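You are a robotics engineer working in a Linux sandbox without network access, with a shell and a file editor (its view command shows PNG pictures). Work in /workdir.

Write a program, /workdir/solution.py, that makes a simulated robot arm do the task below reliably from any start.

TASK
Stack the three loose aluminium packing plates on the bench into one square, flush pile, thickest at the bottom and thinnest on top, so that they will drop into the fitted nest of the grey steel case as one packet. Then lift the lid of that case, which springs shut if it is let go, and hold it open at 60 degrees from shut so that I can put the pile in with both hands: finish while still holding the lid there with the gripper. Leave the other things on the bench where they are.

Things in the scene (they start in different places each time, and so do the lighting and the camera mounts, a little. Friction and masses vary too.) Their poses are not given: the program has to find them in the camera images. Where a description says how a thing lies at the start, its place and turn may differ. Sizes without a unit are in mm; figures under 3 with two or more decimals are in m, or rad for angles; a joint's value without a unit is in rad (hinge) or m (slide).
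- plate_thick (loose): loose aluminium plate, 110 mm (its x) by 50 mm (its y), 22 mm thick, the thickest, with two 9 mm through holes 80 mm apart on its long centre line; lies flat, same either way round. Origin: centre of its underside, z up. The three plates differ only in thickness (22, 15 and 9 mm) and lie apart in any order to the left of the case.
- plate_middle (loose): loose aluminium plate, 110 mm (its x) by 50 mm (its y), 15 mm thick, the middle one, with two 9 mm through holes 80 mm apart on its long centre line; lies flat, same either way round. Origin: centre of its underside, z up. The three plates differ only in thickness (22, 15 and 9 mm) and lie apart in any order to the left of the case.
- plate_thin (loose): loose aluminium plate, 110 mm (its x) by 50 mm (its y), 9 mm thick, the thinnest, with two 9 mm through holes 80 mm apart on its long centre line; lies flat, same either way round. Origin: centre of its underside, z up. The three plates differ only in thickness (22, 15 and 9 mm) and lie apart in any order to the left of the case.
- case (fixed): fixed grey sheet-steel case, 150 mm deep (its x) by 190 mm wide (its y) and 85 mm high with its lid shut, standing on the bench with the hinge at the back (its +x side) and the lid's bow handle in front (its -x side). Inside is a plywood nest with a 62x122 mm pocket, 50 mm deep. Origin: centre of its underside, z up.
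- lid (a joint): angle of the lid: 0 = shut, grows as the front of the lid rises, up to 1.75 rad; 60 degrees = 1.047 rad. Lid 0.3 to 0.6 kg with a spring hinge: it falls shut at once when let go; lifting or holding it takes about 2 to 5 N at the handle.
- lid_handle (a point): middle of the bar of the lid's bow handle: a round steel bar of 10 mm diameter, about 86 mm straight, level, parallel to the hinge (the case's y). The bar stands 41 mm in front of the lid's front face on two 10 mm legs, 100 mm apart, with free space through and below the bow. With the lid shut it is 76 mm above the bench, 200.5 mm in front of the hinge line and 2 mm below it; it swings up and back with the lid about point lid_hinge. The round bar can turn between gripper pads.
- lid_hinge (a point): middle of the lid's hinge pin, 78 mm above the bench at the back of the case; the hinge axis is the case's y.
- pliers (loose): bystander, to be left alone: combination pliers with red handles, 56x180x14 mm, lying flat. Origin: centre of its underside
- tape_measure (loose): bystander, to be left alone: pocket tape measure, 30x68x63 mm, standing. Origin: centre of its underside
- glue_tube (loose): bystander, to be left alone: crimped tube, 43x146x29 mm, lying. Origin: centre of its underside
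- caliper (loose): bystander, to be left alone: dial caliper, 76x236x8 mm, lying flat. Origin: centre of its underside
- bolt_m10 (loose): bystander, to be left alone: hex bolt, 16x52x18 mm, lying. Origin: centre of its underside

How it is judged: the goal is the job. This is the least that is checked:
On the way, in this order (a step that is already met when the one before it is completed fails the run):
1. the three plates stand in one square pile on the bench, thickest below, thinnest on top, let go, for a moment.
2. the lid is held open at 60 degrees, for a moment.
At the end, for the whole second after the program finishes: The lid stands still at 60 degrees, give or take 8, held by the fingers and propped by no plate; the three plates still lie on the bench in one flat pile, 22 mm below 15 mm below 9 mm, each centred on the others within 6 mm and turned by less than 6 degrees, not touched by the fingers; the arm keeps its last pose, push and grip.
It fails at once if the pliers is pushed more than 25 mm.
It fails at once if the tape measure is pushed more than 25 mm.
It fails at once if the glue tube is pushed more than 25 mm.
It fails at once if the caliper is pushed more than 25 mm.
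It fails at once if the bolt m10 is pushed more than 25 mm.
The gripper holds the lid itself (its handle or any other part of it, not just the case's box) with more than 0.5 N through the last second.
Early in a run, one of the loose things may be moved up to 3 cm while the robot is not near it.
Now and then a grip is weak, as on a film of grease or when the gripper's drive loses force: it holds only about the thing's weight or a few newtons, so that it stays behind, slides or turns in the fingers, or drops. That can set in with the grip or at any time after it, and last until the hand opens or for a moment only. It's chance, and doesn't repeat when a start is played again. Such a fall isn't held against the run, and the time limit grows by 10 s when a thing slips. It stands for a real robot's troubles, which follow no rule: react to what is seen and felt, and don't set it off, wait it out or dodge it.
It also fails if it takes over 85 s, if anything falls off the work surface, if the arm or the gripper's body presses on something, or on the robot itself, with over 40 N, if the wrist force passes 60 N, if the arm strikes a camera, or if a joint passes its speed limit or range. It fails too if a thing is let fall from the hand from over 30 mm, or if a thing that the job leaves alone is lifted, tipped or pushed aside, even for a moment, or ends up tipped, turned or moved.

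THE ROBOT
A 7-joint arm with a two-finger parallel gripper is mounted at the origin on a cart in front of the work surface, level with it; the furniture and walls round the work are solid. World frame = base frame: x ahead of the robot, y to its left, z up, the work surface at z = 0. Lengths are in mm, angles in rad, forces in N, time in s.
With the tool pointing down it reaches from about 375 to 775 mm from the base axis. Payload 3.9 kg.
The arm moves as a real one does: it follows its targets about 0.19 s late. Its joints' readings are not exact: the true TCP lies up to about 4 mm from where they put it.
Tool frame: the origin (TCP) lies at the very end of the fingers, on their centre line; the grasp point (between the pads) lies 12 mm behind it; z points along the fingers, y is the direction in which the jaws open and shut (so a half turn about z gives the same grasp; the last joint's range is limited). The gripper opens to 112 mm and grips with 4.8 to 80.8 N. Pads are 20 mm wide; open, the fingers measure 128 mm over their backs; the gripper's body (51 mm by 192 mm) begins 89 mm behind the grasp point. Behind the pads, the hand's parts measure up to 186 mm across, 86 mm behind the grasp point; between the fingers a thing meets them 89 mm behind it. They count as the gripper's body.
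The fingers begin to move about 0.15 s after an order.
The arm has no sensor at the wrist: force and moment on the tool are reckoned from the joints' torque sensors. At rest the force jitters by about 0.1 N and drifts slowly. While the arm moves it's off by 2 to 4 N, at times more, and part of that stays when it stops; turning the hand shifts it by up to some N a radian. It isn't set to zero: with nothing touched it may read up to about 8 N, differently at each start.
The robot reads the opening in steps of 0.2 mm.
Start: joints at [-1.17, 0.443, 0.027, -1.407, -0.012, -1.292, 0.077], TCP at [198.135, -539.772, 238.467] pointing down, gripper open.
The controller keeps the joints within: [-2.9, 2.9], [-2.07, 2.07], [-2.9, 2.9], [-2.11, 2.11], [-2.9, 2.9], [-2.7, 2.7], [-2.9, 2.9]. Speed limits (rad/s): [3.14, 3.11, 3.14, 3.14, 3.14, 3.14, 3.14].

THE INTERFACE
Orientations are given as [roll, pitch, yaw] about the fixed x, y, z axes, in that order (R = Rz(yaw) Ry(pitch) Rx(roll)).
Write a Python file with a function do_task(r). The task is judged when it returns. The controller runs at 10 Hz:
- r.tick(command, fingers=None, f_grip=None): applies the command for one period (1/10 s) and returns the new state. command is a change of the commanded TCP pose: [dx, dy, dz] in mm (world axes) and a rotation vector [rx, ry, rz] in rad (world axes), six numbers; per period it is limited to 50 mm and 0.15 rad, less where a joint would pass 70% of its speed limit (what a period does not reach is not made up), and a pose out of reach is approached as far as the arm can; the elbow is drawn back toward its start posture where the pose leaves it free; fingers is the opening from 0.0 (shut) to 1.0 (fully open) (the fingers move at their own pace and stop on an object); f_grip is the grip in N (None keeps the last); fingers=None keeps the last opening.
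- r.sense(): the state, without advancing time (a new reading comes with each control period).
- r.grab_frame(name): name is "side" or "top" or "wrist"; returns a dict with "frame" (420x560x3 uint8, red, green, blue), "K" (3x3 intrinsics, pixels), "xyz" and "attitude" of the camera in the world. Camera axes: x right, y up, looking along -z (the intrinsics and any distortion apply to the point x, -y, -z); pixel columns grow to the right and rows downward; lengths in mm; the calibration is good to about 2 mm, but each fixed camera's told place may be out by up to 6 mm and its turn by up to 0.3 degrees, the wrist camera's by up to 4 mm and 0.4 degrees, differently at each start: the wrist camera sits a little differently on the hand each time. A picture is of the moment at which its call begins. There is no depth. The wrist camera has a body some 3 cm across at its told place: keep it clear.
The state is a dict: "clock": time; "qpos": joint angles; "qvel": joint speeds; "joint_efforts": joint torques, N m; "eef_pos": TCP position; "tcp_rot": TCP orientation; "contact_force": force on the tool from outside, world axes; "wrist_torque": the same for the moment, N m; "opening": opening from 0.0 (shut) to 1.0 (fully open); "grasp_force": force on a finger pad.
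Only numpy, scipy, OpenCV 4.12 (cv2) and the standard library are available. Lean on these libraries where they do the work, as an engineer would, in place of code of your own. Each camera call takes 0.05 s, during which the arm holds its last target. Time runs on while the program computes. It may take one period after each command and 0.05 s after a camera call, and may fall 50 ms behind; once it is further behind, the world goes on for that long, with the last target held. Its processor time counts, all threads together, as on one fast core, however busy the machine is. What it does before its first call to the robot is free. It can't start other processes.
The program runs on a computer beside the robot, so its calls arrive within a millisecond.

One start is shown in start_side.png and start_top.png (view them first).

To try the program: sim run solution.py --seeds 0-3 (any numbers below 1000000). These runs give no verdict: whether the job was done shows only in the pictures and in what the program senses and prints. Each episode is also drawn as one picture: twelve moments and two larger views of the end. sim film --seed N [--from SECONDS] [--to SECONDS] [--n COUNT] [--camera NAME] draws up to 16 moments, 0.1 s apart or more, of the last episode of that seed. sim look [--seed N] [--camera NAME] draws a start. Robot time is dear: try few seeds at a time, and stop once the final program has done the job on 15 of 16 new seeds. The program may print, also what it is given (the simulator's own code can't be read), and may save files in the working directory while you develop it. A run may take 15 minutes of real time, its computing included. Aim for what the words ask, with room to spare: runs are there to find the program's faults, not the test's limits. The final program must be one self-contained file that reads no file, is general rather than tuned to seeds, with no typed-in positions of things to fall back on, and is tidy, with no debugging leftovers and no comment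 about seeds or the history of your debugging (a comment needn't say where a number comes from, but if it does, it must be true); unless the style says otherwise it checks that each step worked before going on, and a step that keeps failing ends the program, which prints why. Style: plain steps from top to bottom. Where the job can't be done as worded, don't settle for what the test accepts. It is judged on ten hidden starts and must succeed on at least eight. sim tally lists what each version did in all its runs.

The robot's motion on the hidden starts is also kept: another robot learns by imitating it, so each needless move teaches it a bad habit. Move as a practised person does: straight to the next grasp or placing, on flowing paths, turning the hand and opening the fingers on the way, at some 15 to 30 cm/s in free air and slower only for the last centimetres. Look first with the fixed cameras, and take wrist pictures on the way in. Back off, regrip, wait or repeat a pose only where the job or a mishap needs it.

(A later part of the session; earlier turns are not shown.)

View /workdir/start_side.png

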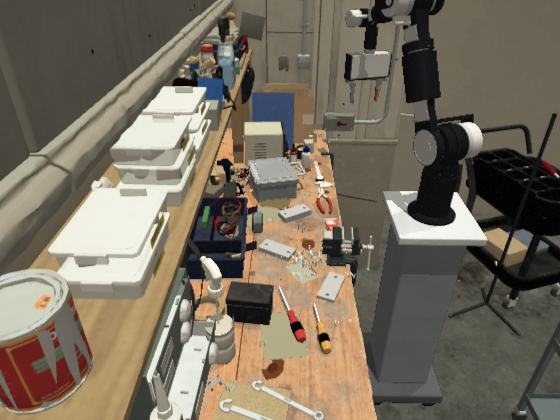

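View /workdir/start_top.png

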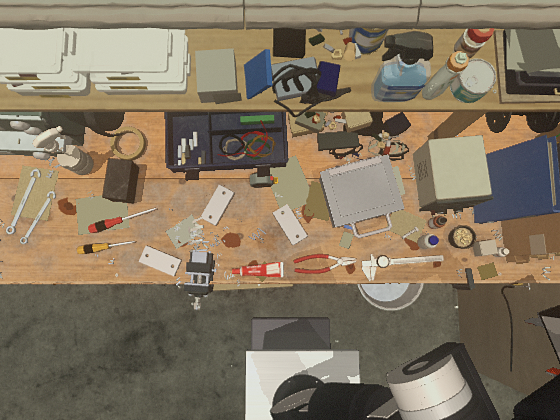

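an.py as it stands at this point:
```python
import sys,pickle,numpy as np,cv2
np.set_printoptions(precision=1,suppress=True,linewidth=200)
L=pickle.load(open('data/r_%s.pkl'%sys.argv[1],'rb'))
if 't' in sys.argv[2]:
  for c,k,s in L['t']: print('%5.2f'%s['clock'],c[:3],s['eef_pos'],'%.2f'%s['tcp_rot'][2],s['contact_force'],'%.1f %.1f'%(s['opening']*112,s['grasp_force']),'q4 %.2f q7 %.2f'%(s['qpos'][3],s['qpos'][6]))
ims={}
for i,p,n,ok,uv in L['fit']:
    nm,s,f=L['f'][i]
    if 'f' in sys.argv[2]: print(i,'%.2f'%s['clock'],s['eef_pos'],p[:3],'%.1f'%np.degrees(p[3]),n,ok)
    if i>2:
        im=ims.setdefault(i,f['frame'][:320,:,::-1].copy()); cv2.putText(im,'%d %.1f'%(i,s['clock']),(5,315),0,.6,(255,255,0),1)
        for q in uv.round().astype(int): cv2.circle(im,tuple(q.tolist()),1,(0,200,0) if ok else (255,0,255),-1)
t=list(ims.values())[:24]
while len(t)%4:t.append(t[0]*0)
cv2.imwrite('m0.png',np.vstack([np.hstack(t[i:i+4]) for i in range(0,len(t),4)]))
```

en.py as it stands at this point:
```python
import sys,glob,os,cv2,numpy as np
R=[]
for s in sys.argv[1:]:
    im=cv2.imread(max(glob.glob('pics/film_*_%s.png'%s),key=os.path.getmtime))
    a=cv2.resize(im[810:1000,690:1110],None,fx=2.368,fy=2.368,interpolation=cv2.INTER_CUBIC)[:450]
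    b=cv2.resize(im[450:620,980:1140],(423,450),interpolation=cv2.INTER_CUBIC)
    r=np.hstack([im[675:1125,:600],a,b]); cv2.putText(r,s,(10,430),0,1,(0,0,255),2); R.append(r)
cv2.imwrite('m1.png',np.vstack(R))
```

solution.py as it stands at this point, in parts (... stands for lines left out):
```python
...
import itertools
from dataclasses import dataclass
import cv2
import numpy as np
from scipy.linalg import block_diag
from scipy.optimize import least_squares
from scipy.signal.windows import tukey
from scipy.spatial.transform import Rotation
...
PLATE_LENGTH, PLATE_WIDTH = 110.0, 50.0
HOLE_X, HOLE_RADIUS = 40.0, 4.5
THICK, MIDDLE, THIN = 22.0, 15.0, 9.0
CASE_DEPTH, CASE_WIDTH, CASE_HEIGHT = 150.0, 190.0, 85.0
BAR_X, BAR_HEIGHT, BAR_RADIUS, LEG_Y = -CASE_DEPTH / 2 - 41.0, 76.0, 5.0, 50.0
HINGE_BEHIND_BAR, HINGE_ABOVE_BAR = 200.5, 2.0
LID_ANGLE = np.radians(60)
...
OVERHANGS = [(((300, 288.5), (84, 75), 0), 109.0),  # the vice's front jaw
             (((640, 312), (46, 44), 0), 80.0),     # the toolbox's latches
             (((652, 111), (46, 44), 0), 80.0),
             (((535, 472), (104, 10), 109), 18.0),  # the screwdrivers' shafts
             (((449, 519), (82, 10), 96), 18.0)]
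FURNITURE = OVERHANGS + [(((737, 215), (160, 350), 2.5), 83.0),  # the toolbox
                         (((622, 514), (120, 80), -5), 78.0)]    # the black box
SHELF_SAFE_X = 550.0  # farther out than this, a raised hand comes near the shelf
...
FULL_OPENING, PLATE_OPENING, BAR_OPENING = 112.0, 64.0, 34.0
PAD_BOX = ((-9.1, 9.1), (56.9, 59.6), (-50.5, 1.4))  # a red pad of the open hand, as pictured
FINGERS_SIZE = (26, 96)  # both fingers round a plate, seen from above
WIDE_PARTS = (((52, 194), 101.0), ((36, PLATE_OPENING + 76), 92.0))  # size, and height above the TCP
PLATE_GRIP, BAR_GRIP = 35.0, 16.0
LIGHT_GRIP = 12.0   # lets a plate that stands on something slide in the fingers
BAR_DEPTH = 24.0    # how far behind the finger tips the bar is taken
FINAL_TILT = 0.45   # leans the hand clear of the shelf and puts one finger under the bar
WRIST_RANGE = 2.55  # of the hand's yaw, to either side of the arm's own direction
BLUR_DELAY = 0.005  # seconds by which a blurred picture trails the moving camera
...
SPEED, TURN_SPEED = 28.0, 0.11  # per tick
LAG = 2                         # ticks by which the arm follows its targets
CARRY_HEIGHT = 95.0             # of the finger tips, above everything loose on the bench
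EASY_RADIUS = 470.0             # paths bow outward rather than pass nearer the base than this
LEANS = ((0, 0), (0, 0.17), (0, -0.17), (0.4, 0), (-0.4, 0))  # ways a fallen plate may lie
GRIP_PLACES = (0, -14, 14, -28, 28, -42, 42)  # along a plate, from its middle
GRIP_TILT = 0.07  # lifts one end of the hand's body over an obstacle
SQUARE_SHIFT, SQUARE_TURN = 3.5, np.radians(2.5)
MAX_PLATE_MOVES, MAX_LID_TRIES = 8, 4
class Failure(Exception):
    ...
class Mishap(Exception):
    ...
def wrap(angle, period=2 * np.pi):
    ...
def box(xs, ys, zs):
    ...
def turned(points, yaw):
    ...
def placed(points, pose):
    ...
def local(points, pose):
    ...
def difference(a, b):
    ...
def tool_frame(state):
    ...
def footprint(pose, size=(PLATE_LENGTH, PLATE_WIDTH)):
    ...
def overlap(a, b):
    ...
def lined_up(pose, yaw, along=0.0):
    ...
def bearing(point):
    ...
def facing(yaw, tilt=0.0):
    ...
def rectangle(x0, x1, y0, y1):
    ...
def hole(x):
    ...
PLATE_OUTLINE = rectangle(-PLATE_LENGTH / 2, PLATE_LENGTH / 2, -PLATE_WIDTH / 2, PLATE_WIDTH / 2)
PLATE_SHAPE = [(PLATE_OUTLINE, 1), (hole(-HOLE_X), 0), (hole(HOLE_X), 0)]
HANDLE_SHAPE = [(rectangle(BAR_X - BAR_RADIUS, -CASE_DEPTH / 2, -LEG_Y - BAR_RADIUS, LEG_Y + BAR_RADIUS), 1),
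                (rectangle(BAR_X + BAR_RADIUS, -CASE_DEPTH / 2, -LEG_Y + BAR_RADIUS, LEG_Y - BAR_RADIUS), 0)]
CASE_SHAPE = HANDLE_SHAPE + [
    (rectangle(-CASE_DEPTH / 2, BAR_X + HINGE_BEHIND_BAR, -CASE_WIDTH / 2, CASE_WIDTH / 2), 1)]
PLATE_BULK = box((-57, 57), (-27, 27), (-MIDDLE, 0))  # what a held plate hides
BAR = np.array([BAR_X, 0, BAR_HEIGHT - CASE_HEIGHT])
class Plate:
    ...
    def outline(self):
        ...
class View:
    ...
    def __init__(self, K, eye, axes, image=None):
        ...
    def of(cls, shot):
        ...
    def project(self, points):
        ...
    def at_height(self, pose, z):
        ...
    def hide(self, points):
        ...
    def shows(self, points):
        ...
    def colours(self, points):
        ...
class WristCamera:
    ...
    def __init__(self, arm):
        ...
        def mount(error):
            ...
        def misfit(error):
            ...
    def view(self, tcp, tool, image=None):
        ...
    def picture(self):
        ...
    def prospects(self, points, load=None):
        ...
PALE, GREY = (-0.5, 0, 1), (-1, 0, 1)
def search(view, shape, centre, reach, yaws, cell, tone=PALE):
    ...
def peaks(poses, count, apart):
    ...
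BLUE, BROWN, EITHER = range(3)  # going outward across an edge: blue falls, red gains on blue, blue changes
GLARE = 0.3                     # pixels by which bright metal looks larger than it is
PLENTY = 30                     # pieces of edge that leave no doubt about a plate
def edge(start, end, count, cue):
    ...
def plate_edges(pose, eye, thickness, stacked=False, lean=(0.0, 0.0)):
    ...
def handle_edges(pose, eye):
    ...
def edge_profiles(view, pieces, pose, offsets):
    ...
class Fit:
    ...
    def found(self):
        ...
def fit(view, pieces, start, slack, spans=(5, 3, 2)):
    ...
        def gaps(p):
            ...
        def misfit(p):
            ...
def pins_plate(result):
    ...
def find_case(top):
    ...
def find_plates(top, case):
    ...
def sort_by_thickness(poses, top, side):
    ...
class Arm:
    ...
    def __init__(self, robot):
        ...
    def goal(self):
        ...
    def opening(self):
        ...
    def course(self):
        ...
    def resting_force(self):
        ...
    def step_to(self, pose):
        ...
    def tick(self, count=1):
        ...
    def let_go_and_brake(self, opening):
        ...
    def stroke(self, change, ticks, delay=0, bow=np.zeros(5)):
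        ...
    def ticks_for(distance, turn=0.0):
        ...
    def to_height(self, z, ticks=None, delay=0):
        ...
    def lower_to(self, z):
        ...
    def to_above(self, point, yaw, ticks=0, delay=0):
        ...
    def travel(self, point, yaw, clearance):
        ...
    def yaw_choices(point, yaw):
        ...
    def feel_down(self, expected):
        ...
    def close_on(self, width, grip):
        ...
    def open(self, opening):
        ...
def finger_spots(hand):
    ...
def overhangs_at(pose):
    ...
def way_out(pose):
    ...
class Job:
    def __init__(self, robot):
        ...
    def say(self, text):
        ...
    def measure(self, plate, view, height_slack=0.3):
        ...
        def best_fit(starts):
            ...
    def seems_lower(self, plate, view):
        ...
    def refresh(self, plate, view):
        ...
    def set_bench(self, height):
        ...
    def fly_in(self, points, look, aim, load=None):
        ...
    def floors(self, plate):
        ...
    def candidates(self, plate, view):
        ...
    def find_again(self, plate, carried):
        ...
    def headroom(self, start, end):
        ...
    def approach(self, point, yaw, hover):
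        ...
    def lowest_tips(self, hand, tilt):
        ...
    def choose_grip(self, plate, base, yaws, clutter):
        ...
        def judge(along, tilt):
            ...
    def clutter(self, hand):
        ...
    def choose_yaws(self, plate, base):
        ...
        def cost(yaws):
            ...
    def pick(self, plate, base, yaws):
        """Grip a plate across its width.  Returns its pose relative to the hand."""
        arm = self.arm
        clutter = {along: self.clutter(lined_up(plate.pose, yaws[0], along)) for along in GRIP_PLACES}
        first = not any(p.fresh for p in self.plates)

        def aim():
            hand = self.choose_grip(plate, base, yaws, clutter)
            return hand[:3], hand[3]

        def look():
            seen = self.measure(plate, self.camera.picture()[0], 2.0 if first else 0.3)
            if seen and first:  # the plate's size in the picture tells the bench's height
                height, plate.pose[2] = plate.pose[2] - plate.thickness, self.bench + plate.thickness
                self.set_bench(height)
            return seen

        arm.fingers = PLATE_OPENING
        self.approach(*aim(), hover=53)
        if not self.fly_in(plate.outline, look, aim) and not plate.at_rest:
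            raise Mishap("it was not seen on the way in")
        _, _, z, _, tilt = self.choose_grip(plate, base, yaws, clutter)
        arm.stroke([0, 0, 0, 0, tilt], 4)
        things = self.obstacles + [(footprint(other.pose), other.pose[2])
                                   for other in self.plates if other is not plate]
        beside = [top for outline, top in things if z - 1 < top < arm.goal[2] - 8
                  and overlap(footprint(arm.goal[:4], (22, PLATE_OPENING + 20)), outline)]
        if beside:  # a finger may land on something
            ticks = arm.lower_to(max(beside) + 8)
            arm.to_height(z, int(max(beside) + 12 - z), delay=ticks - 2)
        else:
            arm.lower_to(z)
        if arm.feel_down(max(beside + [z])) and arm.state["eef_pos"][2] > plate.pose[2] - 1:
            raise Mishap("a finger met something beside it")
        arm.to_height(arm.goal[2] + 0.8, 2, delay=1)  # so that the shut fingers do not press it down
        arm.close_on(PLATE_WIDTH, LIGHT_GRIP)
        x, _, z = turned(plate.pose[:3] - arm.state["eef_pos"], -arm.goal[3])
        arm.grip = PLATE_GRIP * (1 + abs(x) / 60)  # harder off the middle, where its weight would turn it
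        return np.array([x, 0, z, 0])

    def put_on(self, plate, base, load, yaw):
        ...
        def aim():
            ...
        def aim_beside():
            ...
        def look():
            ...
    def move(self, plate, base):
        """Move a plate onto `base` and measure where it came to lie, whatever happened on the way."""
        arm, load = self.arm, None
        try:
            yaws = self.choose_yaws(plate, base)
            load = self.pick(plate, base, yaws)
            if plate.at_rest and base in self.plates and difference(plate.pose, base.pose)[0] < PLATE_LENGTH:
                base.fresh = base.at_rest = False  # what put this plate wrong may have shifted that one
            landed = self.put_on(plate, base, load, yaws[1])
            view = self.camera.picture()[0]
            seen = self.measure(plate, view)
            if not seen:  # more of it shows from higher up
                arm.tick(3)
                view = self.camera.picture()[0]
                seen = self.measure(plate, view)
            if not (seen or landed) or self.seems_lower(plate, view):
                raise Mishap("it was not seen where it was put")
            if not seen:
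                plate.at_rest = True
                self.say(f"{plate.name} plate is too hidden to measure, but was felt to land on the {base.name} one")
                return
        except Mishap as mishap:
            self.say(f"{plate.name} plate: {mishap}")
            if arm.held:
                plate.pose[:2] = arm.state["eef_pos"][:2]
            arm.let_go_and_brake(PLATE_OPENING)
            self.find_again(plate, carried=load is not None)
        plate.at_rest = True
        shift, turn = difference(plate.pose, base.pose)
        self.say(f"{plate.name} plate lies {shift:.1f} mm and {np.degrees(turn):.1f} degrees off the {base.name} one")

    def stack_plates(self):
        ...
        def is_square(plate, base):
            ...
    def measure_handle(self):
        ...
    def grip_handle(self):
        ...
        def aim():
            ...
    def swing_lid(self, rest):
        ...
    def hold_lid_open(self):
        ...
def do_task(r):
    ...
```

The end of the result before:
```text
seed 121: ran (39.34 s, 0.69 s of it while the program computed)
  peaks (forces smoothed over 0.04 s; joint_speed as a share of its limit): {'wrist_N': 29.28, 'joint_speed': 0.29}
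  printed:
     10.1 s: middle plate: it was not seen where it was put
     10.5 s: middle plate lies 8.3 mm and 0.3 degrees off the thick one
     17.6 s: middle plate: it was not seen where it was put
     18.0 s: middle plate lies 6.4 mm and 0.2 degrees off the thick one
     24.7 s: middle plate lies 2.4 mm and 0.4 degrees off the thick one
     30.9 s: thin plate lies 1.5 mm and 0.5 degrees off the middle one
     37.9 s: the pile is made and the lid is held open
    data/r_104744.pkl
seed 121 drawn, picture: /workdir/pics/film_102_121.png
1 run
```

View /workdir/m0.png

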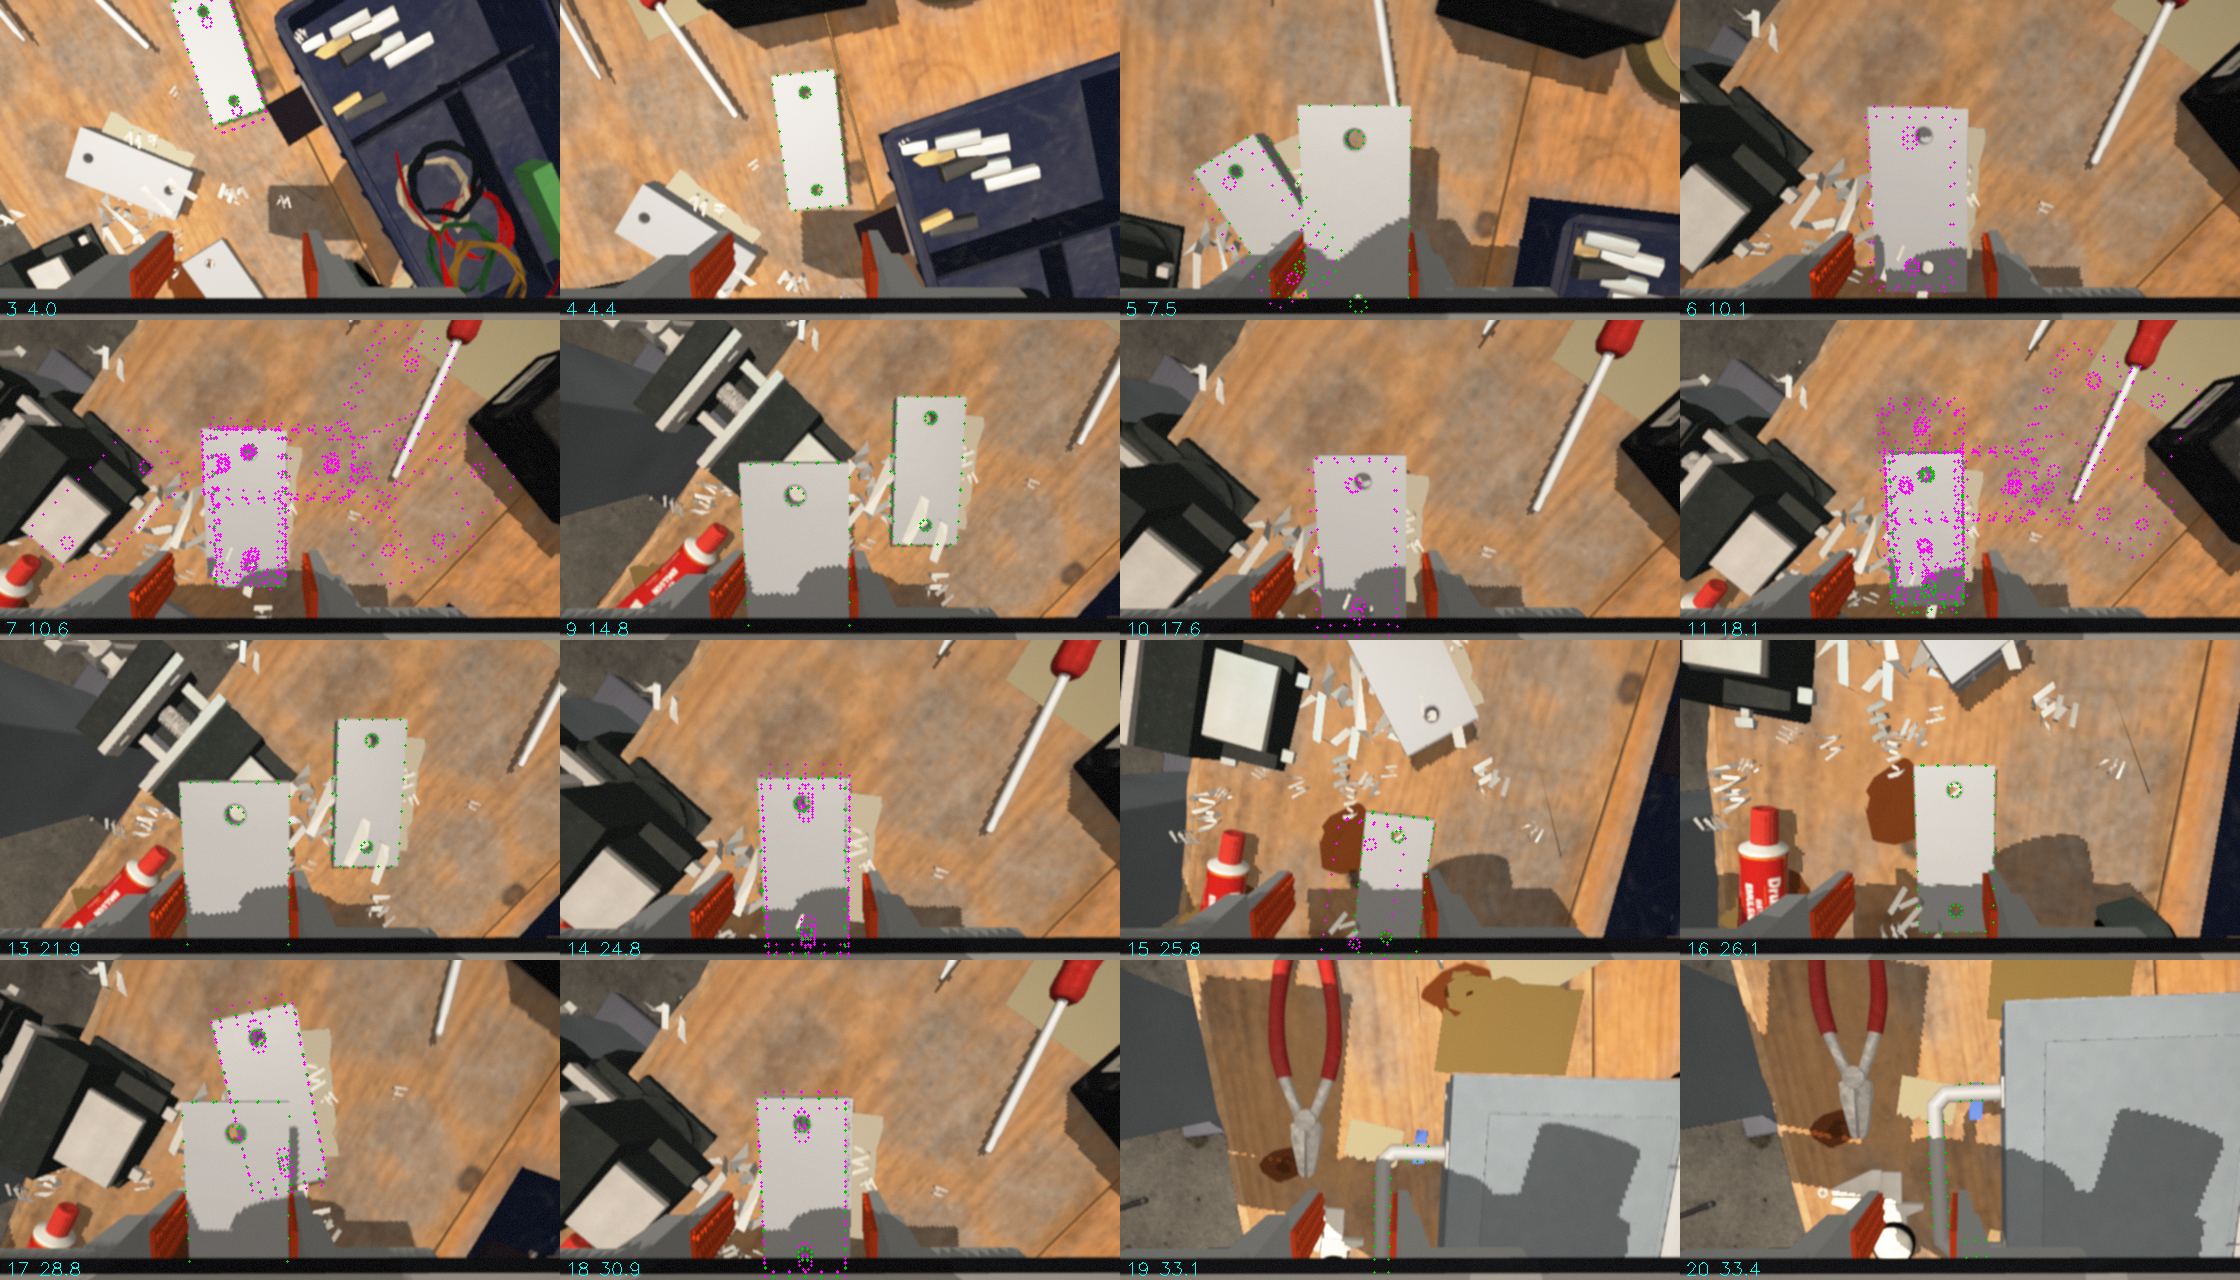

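```bash
cd /workdir && sed -i 's/plate is too hidden to measure, but was felt/plate could not be measured, but was felt/' solution.py && cat >> inj2.py <<'E'
_s=Job.seems_lower
Job.seems_lower=lambda self,p,v: _n[0]!=1 and _s(self,p,v)
E
cat solution.py inj2.py hook.py > dev2.py; sim run dev2.py --seeds 121; python an.py 104744 n; python en.py 121
```

View /workdir/m0.png

```text
seed 121: ran (53.98 s, 0.78 s of it while the program computed)
  peaks (forces smoothed over 0.04 s; joint_speed as a share of its limit): {'wrist_N': 25.6, 'joint_speed': 0.28}
  printed:
     10.3 s: middle plate lies 0.0 mm and 0.4 degrees off the thick one
     16.4 s: thin plate lies 9.6 mm and 0.6 degrees off the middle one
     23.1 s: thin plate lies 0.9 mm and 0.0 degrees off the middle one
     28.3 s: thin plate lies 1.5 mm and 0.1 degrees off the spare one
     29.8 s: middle plate: it was not seen on the way in
     31.8 s: middle plate lies 8.1 mm and 0.4 degrees off the thick one
     39.2 s: middle plate lies 2.3 mm and 0.5 degrees off the thick one
     45.5 s: thin plate lies 2.1 mm and 0.8 degrees off the middle one
     52.6 s: the pile is made and the lid is held open
    data/r_104744.pkl
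seed 121 drawn, picture: /workdir/pics/film_103_121.png
1 run
```

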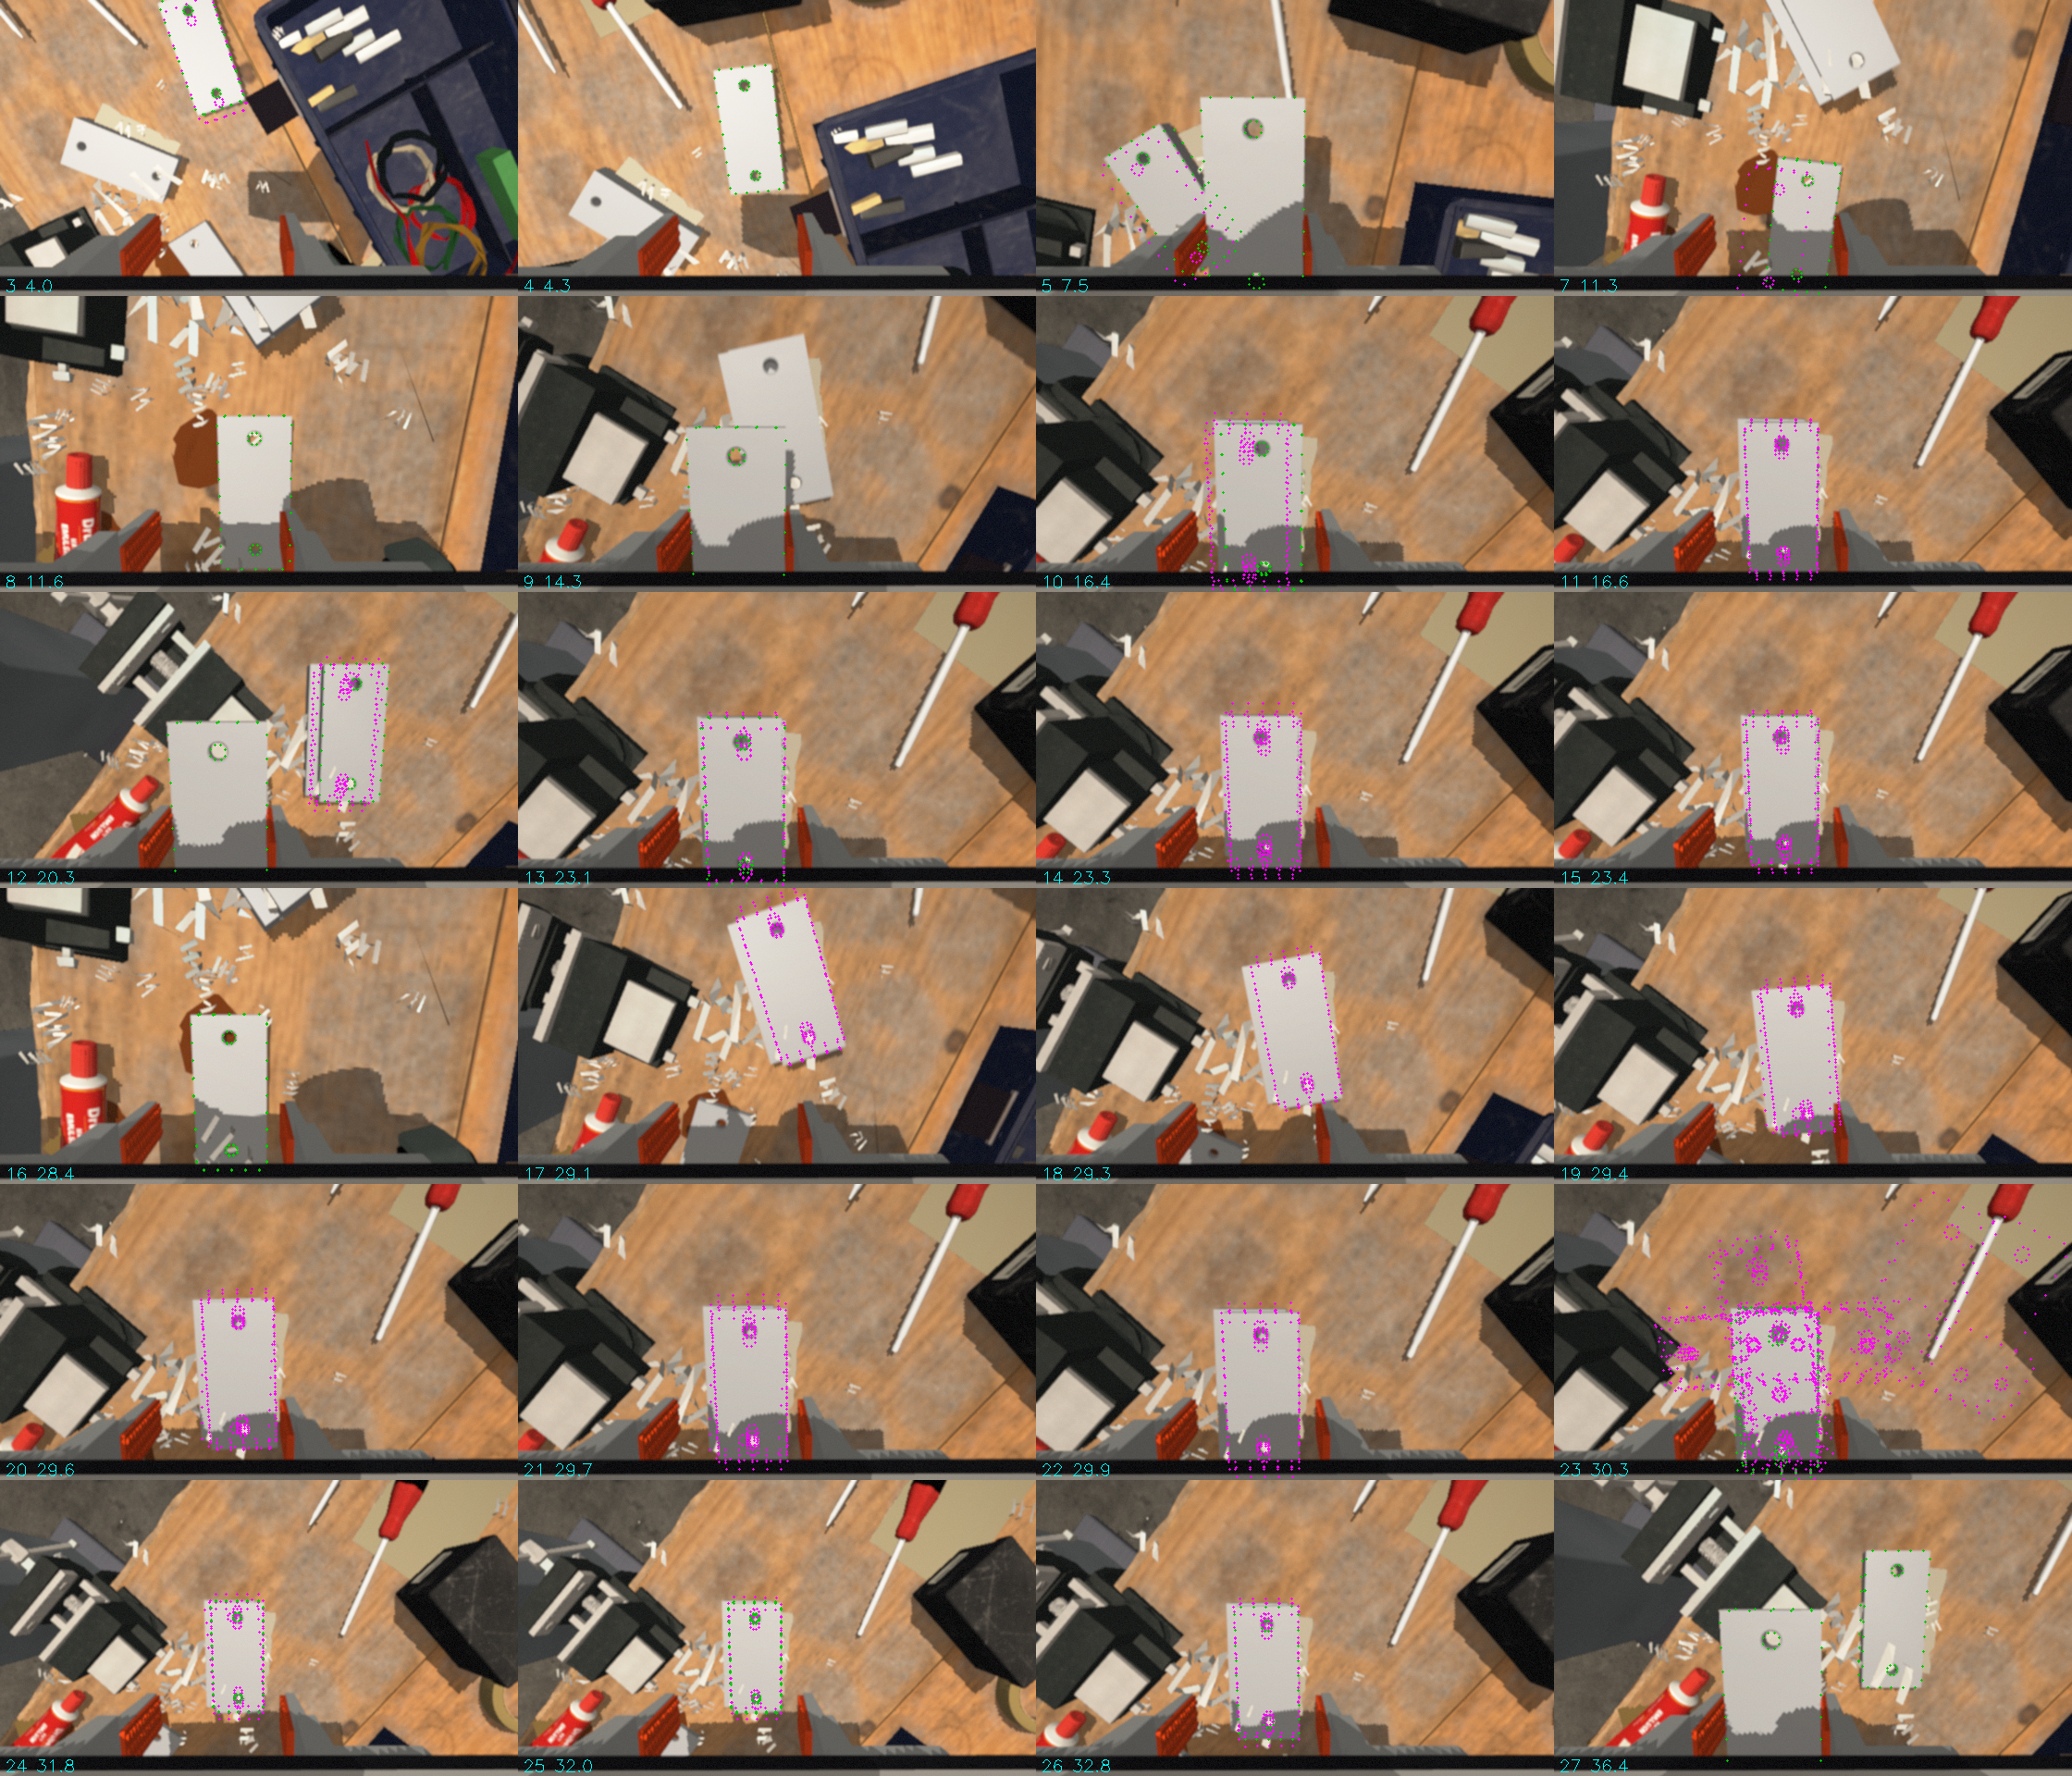

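```bash
cd /workdir && sed -i 's/look, aim) and not plate.at_rest:/look, aim) and not plate.fresh:/' solution.py && awk 'length>120{print FNR": "length}' solution.py; python - <<'E'
import ast,re
s=open('solution.py').read(); t=ast.parse(s)
names={n.id for n in ast.walk(t) if isinstance(n,ast.Name) and isinstance(n.ctx,ast.Store)}|{n.name for n in ast.walk(t) if isinstance(n,(ast.FunctionDef,ast.ClassDef))}
print([n for n in names if len(re.findall(r'\b%s\b'%n,s))<2])
E
sed -n 18,60p solution.py; sed -n 615,985p solution.py
```

```text
['do_task']
# The things.
PLATE_LENGTH, PLATE_WIDTH = 110.0, 50.0
HOLE_X, HOLE_RADIUS = 40.0, 4.5
THICK, MIDDLE, THIN = 22.0, 15.0, 9.0
CASE_DEPTH, CASE_WIDTH, CASE_HEIGHT = 150.0, 190.0, 85.0
BAR_X, BAR_HEIGHT, BAR_RADIUS, LEG_Y = -CASE_DEPTH / 2 - 41.0, 76.0, 5.0, 50.0
HINGE_BEHIND_BAR, HINGE_ABOVE_BAR = 200.5, 2.0
LID_ANGLE = np.radians(60)

# The bench's fixed furniture, to be kept clear of: (centre, size, turn in degrees), height.
OVERHANGS = [(((300, 288.5), (84, 75), 0), 109.0),  # the vice's front jaw
             (((640, 312), (46, 44), 0), 80.0),     # the toolbox's latches
             (((652, 111), (46, 44), 0), 80.0),
             (((535, 472), (104, 10), 109), 18.0),  # the screwdrivers' shafts
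             (((449, 519), (82, 10), 96), 18.0)]
FURNITURE = OVERHANGS + [(((737, 215), (160, 350), 2.5), 83.0),  # the toolbox
                         (((622, 514), (120, 80), -5), 78.0)]    # the black box
SHELF_SAFE_X = 550.0  # farther out than this, a raised hand comes near the shelf

# The hand.
FULL_OPENING, PLATE_OPENING, BAR_OPENING = 112.0, 64.0, 34.0
PAD_BOX = ((-9.1, 9.1), (56.9, 59.6), (-50.5, 1.4))  # a red pad of the open hand, as pictured
FINGERS_SIZE = (26, 96)  # both fingers round a plate, seen from above
WIDE_PARTS = (((52, 194), 101.0), ((36, PLATE_OPENING + 76), 92.0))  # size, and height above the TCP
PLATE_GRIP, BAR_GRIP = 35.0, 16.0
LIGHT_GRIP = 12.0   # lets a plate that stands on something slide in the fingers
BAR_DEPTH = 24.0    # how far behind the finger tips the bar is taken
FINAL_TILT = 0.45   # leans the hand clear of the shelf and puts one finger under the bar
WRIST_RANGE = 2.55  # of the hand's yaw, to either side of the arm's own direction
BLUR_DELAY = 0.005  # seconds by which a blurred picture trails the moving camera

# Motion.
SPEED, TURN_SPEED = 28.0, 0.11  # per tick
LAG = 2                         # ticks by which the arm follows its targets
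CARRY_HEIGHT = 95.0             # of the finger tips, above everything loose on the bench
EASY_RADIUS = 470.0             # paths bow outward rather than pass nearer the base than this
LEANS = ((0, 0), (0, 0.17), (0, -0.17), (0.4, 0), (-0.4, 0))  # ways a fallen plate may lie
GRIP_PLACES = (0, -14, 14, -28, 28, -42, 42)  # along a plate, from its middle
GRIP_TILT = 0.07  # lifts one end of the hand's body over an obstacle
SQUARE_SHIFT, SQUARE_TURN = 3.5, np.radians(2.5)
MAX_PLATE_MOVES, MAX_LID_TRIES = 8, 4


    outline = footprint(pose, (PLATE_LENGTH + 6, PLATE_WIDTH + 6))
    return [top for overhang, top in OVERHANGS if top > pose[2] and overlap(outline, overhang)]


def way_out(pose):
    """The level shift that takes a plate at this pose out from under any overhang."""
    shifts = [np.array([step * x, step * y, 0.0, 0.0]) for step in (0, 15, 30, 45)
              for x, y in ((1, 0), (-1, 0), (0, -1))]
    return next((shift for shift in shifts if not overhangs_at(pose + shift)), shifts[0])[:3]


class Job:
    def __init__(self, robot):
        self.arm = Arm(robot)
        self.top, side = View.of(robot.grab_frame("top")), View.of(robot.grab_frame("side"))
        self.camera = WristCamera(self.arm)
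        self.case = find_case(self.top)
        self.plates = sort_by_thickness(find_plates(self.top, self.case), self.top, side)
        self.obstacles = FURNITURE + [(footprint(self.case, (CASE_DEPTH + 10, CASE_WIDTH + 10)), CASE_HEIGHT)]
        self.bench = 0.0  # the bench's height as the arm reckons it

    def say(self, text):
        print(f"{self.arm.state['clock']:5.1f} s: {text}")

    # ---- looking

    def measure(self, plate, view, height_slack=0.3):
        """Measure a plate near its last known pose.  True if it was seen."""
        known = plate.pose
        stacked = known[2] > self.bench + plate.thickness + 5 and not any(plate.lean)
        pieces = plate_edges(known, view.eye, plate.thickness, stacked, plate.lean)

        def best_fit(starts):
            fits = [fit(view, pieces, start, (4, 4, height_slack, 0.05), (3, 2)) for start in [known] + starts]
            return max(fits, key=lambda f: f.found + 3 * (f is fits[0]))

        pale, _ = search(view, PLATE_SHAPE, known, 45, known[3] + np.radians(np.arange(-18, 19, 3)), 2.0)
        slid = [np.r_[placed([x, 0, 0], known), known[3]] for x in (-6, -3, 3, 6) if stacked]
        best = best_fit([pale[0]] + slid)
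        if not pins_plate(best) and not stacked:  # it may lie in shadow, on something paler
            grey, _ = search(view, PLATE_SHAPE, known, 38, known[3] + np.radians(np.arange(-6, 7, 3)), 2.0, GREY)
            pieces[pieces[:, 9] == BLUE, 9] = EITHER
            best = best_fit([*peaks(pale, 3, 6), *peaks(grey, 3, 6)])
        if pins_plate(best):
            plate.pose, plate.fresh = best.pose, True
        return pins_plate(best)

    def seems_lower(self, plate, view):
        """Whether what shows at this plate's pose is rather the plate it should lie on."""
        below = view.at_height(plate.pose, plate.pose[2] - plate.thickness)
        pieces = plate_edges(plate.pose, view.eye, plate.thickness, stacked=True)
        here, lower = fit(view, pieces, plate.pose, (4, 4, 0.3, 0.05), (2,)), fit(view, pieces, below, (4, 4, 6, 0.05))
        return lower.found > here.found and lower.pose[2] < plate.pose[2] - 0.6 * plate.thickness

    def refresh(self, plate, view):
        """Measure a plate on the move, which overrules a measurement at rest only if it has shifted."""
        known, at_rest = plate.pose, plate.at_rest
        if self.measure(plate, view) and at_rest:
            if difference(known, plate.pose)[0] < 5:
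                plate.pose = known
            else:
                plate.at_rest = False
        return plate.fresh

    def set_bench(self, height):
        """Take this as the bench's height, and move all known heights with it."""
        change = np.clip(height, -4, 4) - self.bench
        self.bench += change
        for pose in [self.case] + [plate.pose for plate in self.plates]:
            pose[2] += change

    def fly_in(self, points, look, aim, load=None):
        """Run the planned travel to its last ticks, steering by pictures of the target's `points`.

        `look` is called when the target first comes into full view, and again at the best view.
        If it has not seen the target by then, it gets a last chance as the hand arrives.
        """
        arm, seen, to_beat, worths = self.arm, False, None, []
        while len(arm.plan) > (3 if seen else 0):
            arm.tick()
            if len(worths) != len(arm.plan) + 1:
                shares, worths = self.camera.prospects(points(), load)
            first = to_beat is None and shares[0] > 0.9 and len(arm.plan) < 18
            best = shares[0] > 0.4 and worths[0] >= max(worths[:max(1, len(worths) - 3)].max(), to_beat or 0)
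            if first or best:
                to_beat = 0.0
                if look():
                    point, yaw = aim()
                    far = np.linalg.norm(point[:2] - arm.goal[:2]) > 5 or abs(yaw - arm.goal[3]) > 0.05
                    arm.to_above(point, yaw, max(len(arm.plan) - 2, 6 if far else 3))
                    seen, to_beat = True, worths[0] * (1.0 if far else 1.05)
            shares, worths = shares[1:], worths[1:]
        return seen

    def floors(self, plate):
        """The heights of what a plate may lie on, near where it was last known."""
        return [self.bench] + [other.pose[2] for other in self.plates
                               if other is not plate and difference(other.pose, plate.pose)[0] < 150]

    def candidates(self, plate, view):
        """Sound fits of a lost plate round where it was last known, each with its lean."""
        others = [p for p in self.plates if p is not plate]
        for floor in self.floors(plate):
            centre = np.r_[plate.pose[:2], floor + plate.thickness]
            poses, _ = search(view, PLATE_SHAPE, centre, 140, np.radians(np.arange(0, 180, 5)), 2.5)
            for peak in peaks(poses, 4, 30):
                start = lined_up(peak, self.arm.goal[3])
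                touching = any(overlap(footprint(start, (120, 60)), footprint(p.pose)) for p in others)
                for lean in LEANS if touching else LEANS[:1]:
                    result = fit(view, plate_edges(start, view.eye, plate.thickness, lean=lean), start, (5, 5, 6, 0.1))
                    underside, doubtful = result.pose[2] - plate.thickness, any(lean) or result.found < PLENTY
                    is_other = any(difference(result.pose, p.pose)[0] < (25 if p.fresh else 45)
                                   and (doubtful or underside < p.pose[2] - plate.thickness / 2) for p in others)
                    if pins_plate(result) and not is_other and underside > self.bench - 6:
                        yield result, lean

    def find_again(self, plate, carried):
        """Find a plate that is not where it was expected.  Unless it was `carried`, it cannot have risen."""
        arm = self.arm
        for back, height in ((0, None), (0, 200), (90, 200), (-90, 200)):
            if height:
                x, y, _ = plate.pose[:3] - turned([back, 0, 0], arm.goal[3])
                arm.travel(np.array([min(x, SHELF_SAFE_X), y, height]), arm.goal[3], height)
            arm.tick(len(arm.plan) + 1)
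            view = self.camera.picture()[0]
            if not carried and self.measure(plate, view) and not self.seems_lower(plate, view):
                return
            found = [f for f in self.candidates(plate, view) if carried or f[0].pose[2] < plate.pose[2] + 10]
            if found:
                best, plate.lean = max(found, key=lambda f: f[0].found - 3 * any(f[1]))
                plate.pose, plate.fresh = best.pose, True
                if not any(plate.lean):
                    floor = min(self.floors(plate), key=lambda z: abs(z + plate.thickness - plate.pose[2]))
                    plate.pose = view.at_height(plate.pose, floor + plate.thickness)
                return
        raise Failure(f"the {plate.name} plate cannot be found again")

    # ---- moving about

    def headroom(self, start, end):
        """The height at which the fingers and a plate in them clear the obstacles along a line."""
        line = np.linspace(start[:2], end[:2], 20)
        return max([top + 15 for outline, top in self.obstacles
                    if any(cv2.pointPolygonTest(cv2.boxPoints(outline), tuple(p), True) > -65 for p in line)],
                   default=0.0)

    def approach(self, point, yaw, hover):
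        """Plan the travel to `hover` above a point, or higher if an obstacle stands near it."""
        z = max(point[2] + hover, self.headroom(point, point))
        self.arm.travel(np.r_[point[:2], z], yaw, max(CARRY_HEIGHT, z, self.headroom(self.arm.goal, point)))

    # ---- plates

    def lowest_tips(self, hand, tilt):
        """The lowest height of the finger tips at which the hand's wide parts clear the obstacles."""
        lowest = 0.0
        for (size, height), (outline, top) in itertools.product(WIDE_PARTS, self.obstacles):
            area, shared = cv2.intersectConvexConvex(cv2.boxPoints(footprint(hand, size)), cv2.boxPoints(outline))
            if area:
                across = local(np.pad(shared[:, 0], ((0, 0), (0, 1))), hand)[:, 1]
                lowest = max(lowest, top - height - (tilt * across).min())
        return self.bench + lowest

    def choose_grip(self, plate, base, yaws, clutter):
        """The hand's pose for the grip: upright at the plate's middle, unless something is in the way."""
        def judge(along, tilt):
            hand, at_base = lined_up(plate.pose, yaws[0], along), lined_up(base.pose, yaws[1], along)
            depth = min(10.0, plate.thickness - 2.5 - 15 * abs(tilt), hand[2] - self.lowest_tips(hand, tilt))
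            area = sum(overlap(footprint(pose, FINGERS_SIZE), outline)
                       for pose, tips in ((hand, hand[2] - depth), (at_base, at_base[2]))
                       for outline, top in self.obstacles if top > tips)
            area += sum(overlap(footprint(finger, (26, 16)), footprint(other.pose))
                        for finger in finger_spots(hand) for other in self.plates
                        if other is not plate and other.pose[2] > plate.pose[2] - depth - 1)
            cost = abs(along) / 60 + clutter[along] + area / 20 + max(0, 6 - depth)
            return cost, depth, np.r_[hand - [0, 0, depth, 0], tilt]

        for tilts in ((0.0,), (-GRIP_TILT, GRIP_TILT)):
            _, depth, hand = min(itertools.starmap(judge, itertools.product(GRIP_PLACES, tilts)), key=lambda v: v[0])
            if depth >= 3:
                return hand
        raise Failure(f"the furniture keeps the hand from the {plate.name} plate")

    def clutter(self, hand):
        """How much of the fingers' landing spots is black or bright red in the top picture."""
        patch = box(range(-12, 13, 3), range(-6, 7, 3), [0])
        red, green, _ = self.top.colours(np.array([placed(patch, f) for f in finger_spots(hand)])).T
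        return 2 * np.mean((np.maximum(red, green) < 60) | ((red > 3.5 * green) & (red > 120)))

    def choose_yaws(self, plate, base):
        """The hand's yaws at `plate` and `base`: little turning, and `base` in view on the carry."""
        arm, way = self.arm, base.pose[:3] - plate.pose[:3]
        now = arm.goal[3] - bearing(arm.goal) + bearing(plate.pose)

        def cost(yaws):
            pick, place = yaws
            blind = not base.fresh and turned(way, -(pick + place) / 2)[0] < -0.2 * np.linalg.norm(way)
            # A half turn between two placings would double the hand's own errors.
            reversed_ = base.at_rest and abs(place - base.pose[3]) > np.pi / 2
            return abs(pick - now) + 1.5 * abs(place - pick) + 5 * (blind or reversed_)
        return min(itertools.product(arm.yaw_choices(plate.pose, plate.pose[3]),
                                     arm.yaw_choices(base.pose, base.pose[3])), key=cost)

    def pick(self, plate, base, yaws):
        """Grip a plate across its width.  Returns its pose relative to the hand."""
        arm = self.arm
        clutter = {along: self.clutter(lined_up(plate.pose, yaws[0], along)) for along in GRIP_PLACES}
        first = not any(p.fresh for p in self.plates)

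        def aim():
            hand = self.choose_grip(plate, base, yaws, clutter)
            return hand[:3], hand[3]

        def look():
            seen = self.measure(plate, self.camera.picture()[0], 2.0 if first else 0.3)
            if seen and first:  # the plate's size in the picture tells the bench's height
                height, plate.pose[2] = plate.pose[2] - plate.thickness, self.bench + plate.thickness
                self.set_bench(height)
            return seen

        arm.fingers = PLATE_OPENING
        self.approach(*aim(), hover=53)
        if not self.fly_in(plate.outline, look, aim) and not plate.fresh:
            raise Mishap("it was not seen on the way in")
        _, _, z, _, tilt = self.choose_grip(plate, base, yaws, clutter)
        arm.stroke([0, 0, 0, 0, tilt], 4)
        things = self.obstacles + [(footprint(other.pose), other.pose[2])
                                   for other in self.plates if other is not plate]
        beside = [top for outline, top in things if z - 1 < top < arm.goal[2] - 8
                  and overlap(footprint(arm.goal[:4], (22, PLATE_OPENING + 20)), outline)]
        if beside:  # a finger may land on something
            ticks = arm.lower_to(max(beside) + 8)
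            arm.to_height(z, int(max(beside) + 12 - z), delay=ticks - 2)
        else:
            arm.lower_to(z)
        if arm.feel_down(max(beside + [z])) and arm.state["eef_pos"][2] > plate.pose[2] - 1:
            raise Mishap("a finger met something beside it")
        arm.to_height(arm.goal[2] + 0.8, 2, delay=1)  # so that the shut fingers do not press it down
        arm.close_on(PLATE_WIDTH, LIGHT_GRIP)
        x, _, z = turned(plate.pose[:3] - arm.state["eef_pos"], -arm.goal[3])
        arm.grip = PLATE_GRIP * (1 + abs(x) / 60)  # harder off the middle, where its weight would turn it
        return np.array([x, 0, z, 0])

    def put_on(self, plate, base, load, yaw):
        """Carry the plate, held at `load` relative to the hand, onto `base`, let it go and rise.

        True if it was felt to land at the right height.
        """
        arm = self.arm

        def aim():
            square = lined_up(base.pose, yaw)[3] - load[3]
            return base.pose[:3] + [0, 0, plate.thickness] - turned(load[:3], square), square

        def aim_beside():
            return aim()[0] + way_out(base.pose), aim()[1]

        def look():
            view, hand = self.camera.picture()
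            held = np.r_[placed(load[:3], hand), hand[3] + load[3]]
            held = fit(view, plate_edges(held, view.eye, plate.thickness), held, (4, 1, 2, 0.01), (9, 3, 2))
            if held.sound:
                x, y, z = local(held.pose[:3], hand)
                if abs(z - load[2]) < 3:  # a second opinion on the bench's height, not a slide
                    z = (z + load[2]) / 2
                    self.set_bench(self.bench + z - load[2])
                load[:] = x, y, z, held.pose[3] - hand[3]
            view.hide(placed(placed(PLATE_BULK, load), hand))
            return self.refresh(base, view)

        if way_out(plate.pose).any():
            arm.to_height(arm.goal[2] + np.clip(min(overhangs_at(plate.pose)) - 40, 2, 25), 4)
            arm.tick(arm.to_above(arm.goal[:3] + way_out(plate.pose), arm.goal[3], 5, delay=2) - 2)
        self.approach(*aim_beside(), hover=22)
        self.fly_in(base.outline, look, aim_beside, load)
        if not base.fresh:  # the hand or its load hid the base all the way
            for aside in ((-40, 90, 0), (-40, -100, 0), (-90, 0, 0)):
                self.approach(aim()[0] + turned(aside, yaw), yaw, hover=100)
                arm.tick(len(arm.plan))
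                if look():
                    break
            else:
                raise Failure(f"the {base.name} plate cannot be seen well enough to stack on it")
            self.approach(*aim_beside(), hover=22)
            arm.tick(len(arm.plan) - 3)
        point, square = aim()
        ticks = arm.lower_to(point[2] + 5)
        if way_out(base.pose).any():
            ticks = arm.to_above(point, square, 6, delay=ticks - 3) + 2
        arm.to_height(point[2] - 5, 13, delay=ticks - 3)
        landed = arm.feel_down(point[2]) and abs(arm.state["eef_pos"][2] - point[2]) < 4
        plate.pose, plate.lean = np.r_[base.pose[:2], base.pose[2] + plate.thickness, square], (0.0, 0.0)
        # Only a crack until the hand has risen, in case a finger tip rests on the plate below.
        arm.fingers, arm.held = PLATE_WIDTH + 4, None
        arm.tick(2)
        arm.to_height(CARRY_HEIGHT + 25, 8)
        arm.tick(2)
        arm.fingers = PLATE_OPENING
        arm.tick(4)
        return landed

    def move(self, plate, base):
        """Move a plate onto `base` and measure where it came to lie, whatever happened on the way."""
        arm, load = self.arm, None
        try:
            yaws = self.choose_yaws(plate, base)
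            load = self.pick(plate, base, yaws)
            if plate.at_rest and base in self.plates and difference(plate.pose, base.pose)[0] < PLATE_LENGTH:
                base.fresh = base.at_rest = False  # what put this plate wrong may have shifted that one
            landed = self.put_on(plate, base, load, yaws[1])
            view = self.camera.picture()[0]
            seen = self.measure(plate, view)
            if not seen:  # more of it shows from higher up
                arm.tick(3)
                view = self.camera.picture()[0]
                seen = self.measure(plate, view)
            if not (seen or landed) or self.seems_lower(plate, view):
                raise Mishap("it was not seen where it was put")
            if not seen:
                plate.at_rest = True
                self.say(f"{plate.name} plate could not be measured, but was felt to land on the {base.name} one")
                return
        except Mishap as mishap:
            self.say(f"{plate.name} plate: {mishap}")
            if arm.held:
                plate.pose[:2] = arm.state["eef_pos"][:2]
            arm.let_go_and_brake(PLATE_OPENING)
            self.find_again(plate, carried=load is not None)
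        plate.at_rest = True
        shift, turn = difference(plate.pose, base.pose)
        self.say(f"{plate.name} plate lies {shift:.1f} mm and {np.degrees(turn):.1f} degrees off the {base.name} one")

    def stack_plates(self):
        thick, middle, thin = self.plates
        spare = Plate("spare", 0.0, thin.pose - [0, 0, THIN, 0], fresh=True)

        def is_square(plate, base):
            shift, turn = difference(plate.pose, base.pose)
            rise = plate.pose[2] - base.pose[2]
            return shift < SQUARE_SHIFT and turn < SQUARE_TURN and abs(rise - plate.thickness) < 5

        for moves in itertools.count():
            if is_square(middle, thick) and is_square(thin, middle):
                return
            if moves == MAX_PLATE_MOVES:
                raise Failure(f"the pile is not square after {moves} moves")
            if is_square(middle, thick):
                self.move(thin, middle)
            elif thin.pose[2] > middle.pose[2] and overlap(footprint(thin.pose), footprint(middle.pose)):
                self.move(thin, spare)
            else:
                self.move(middle, thick)

    # ---- the lid

    def measure_handle(self):
        """Measure the handle with the wrist camera.  True if it was seen."""
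        known, view, down = self.case, self.camera.picture()[0], np.array([0, 0, BAR[2], 0])
        poses, _ = search(view, HANDLE_SHAPE, known + down, 20, known[3] + np.radians([-2, 0, 2]), 2.0)
        result = fit(view, handle_edges(known, view.eye), poses[0] - down, (4, 4, 0.5, 0.02))
        if result.sound:
            self.case = result.pose
        return result.sound

    def grip_handle(self):
        """Come down on the bar with one finger through the bow."""
        arm = self.arm
        yaw = min(arm.yaw_choices(placed(BAR, self.case), self.case[3] + np.pi / 2),
                  key=lambda y: abs(y - arm.goal[3]))

        def aim():
```

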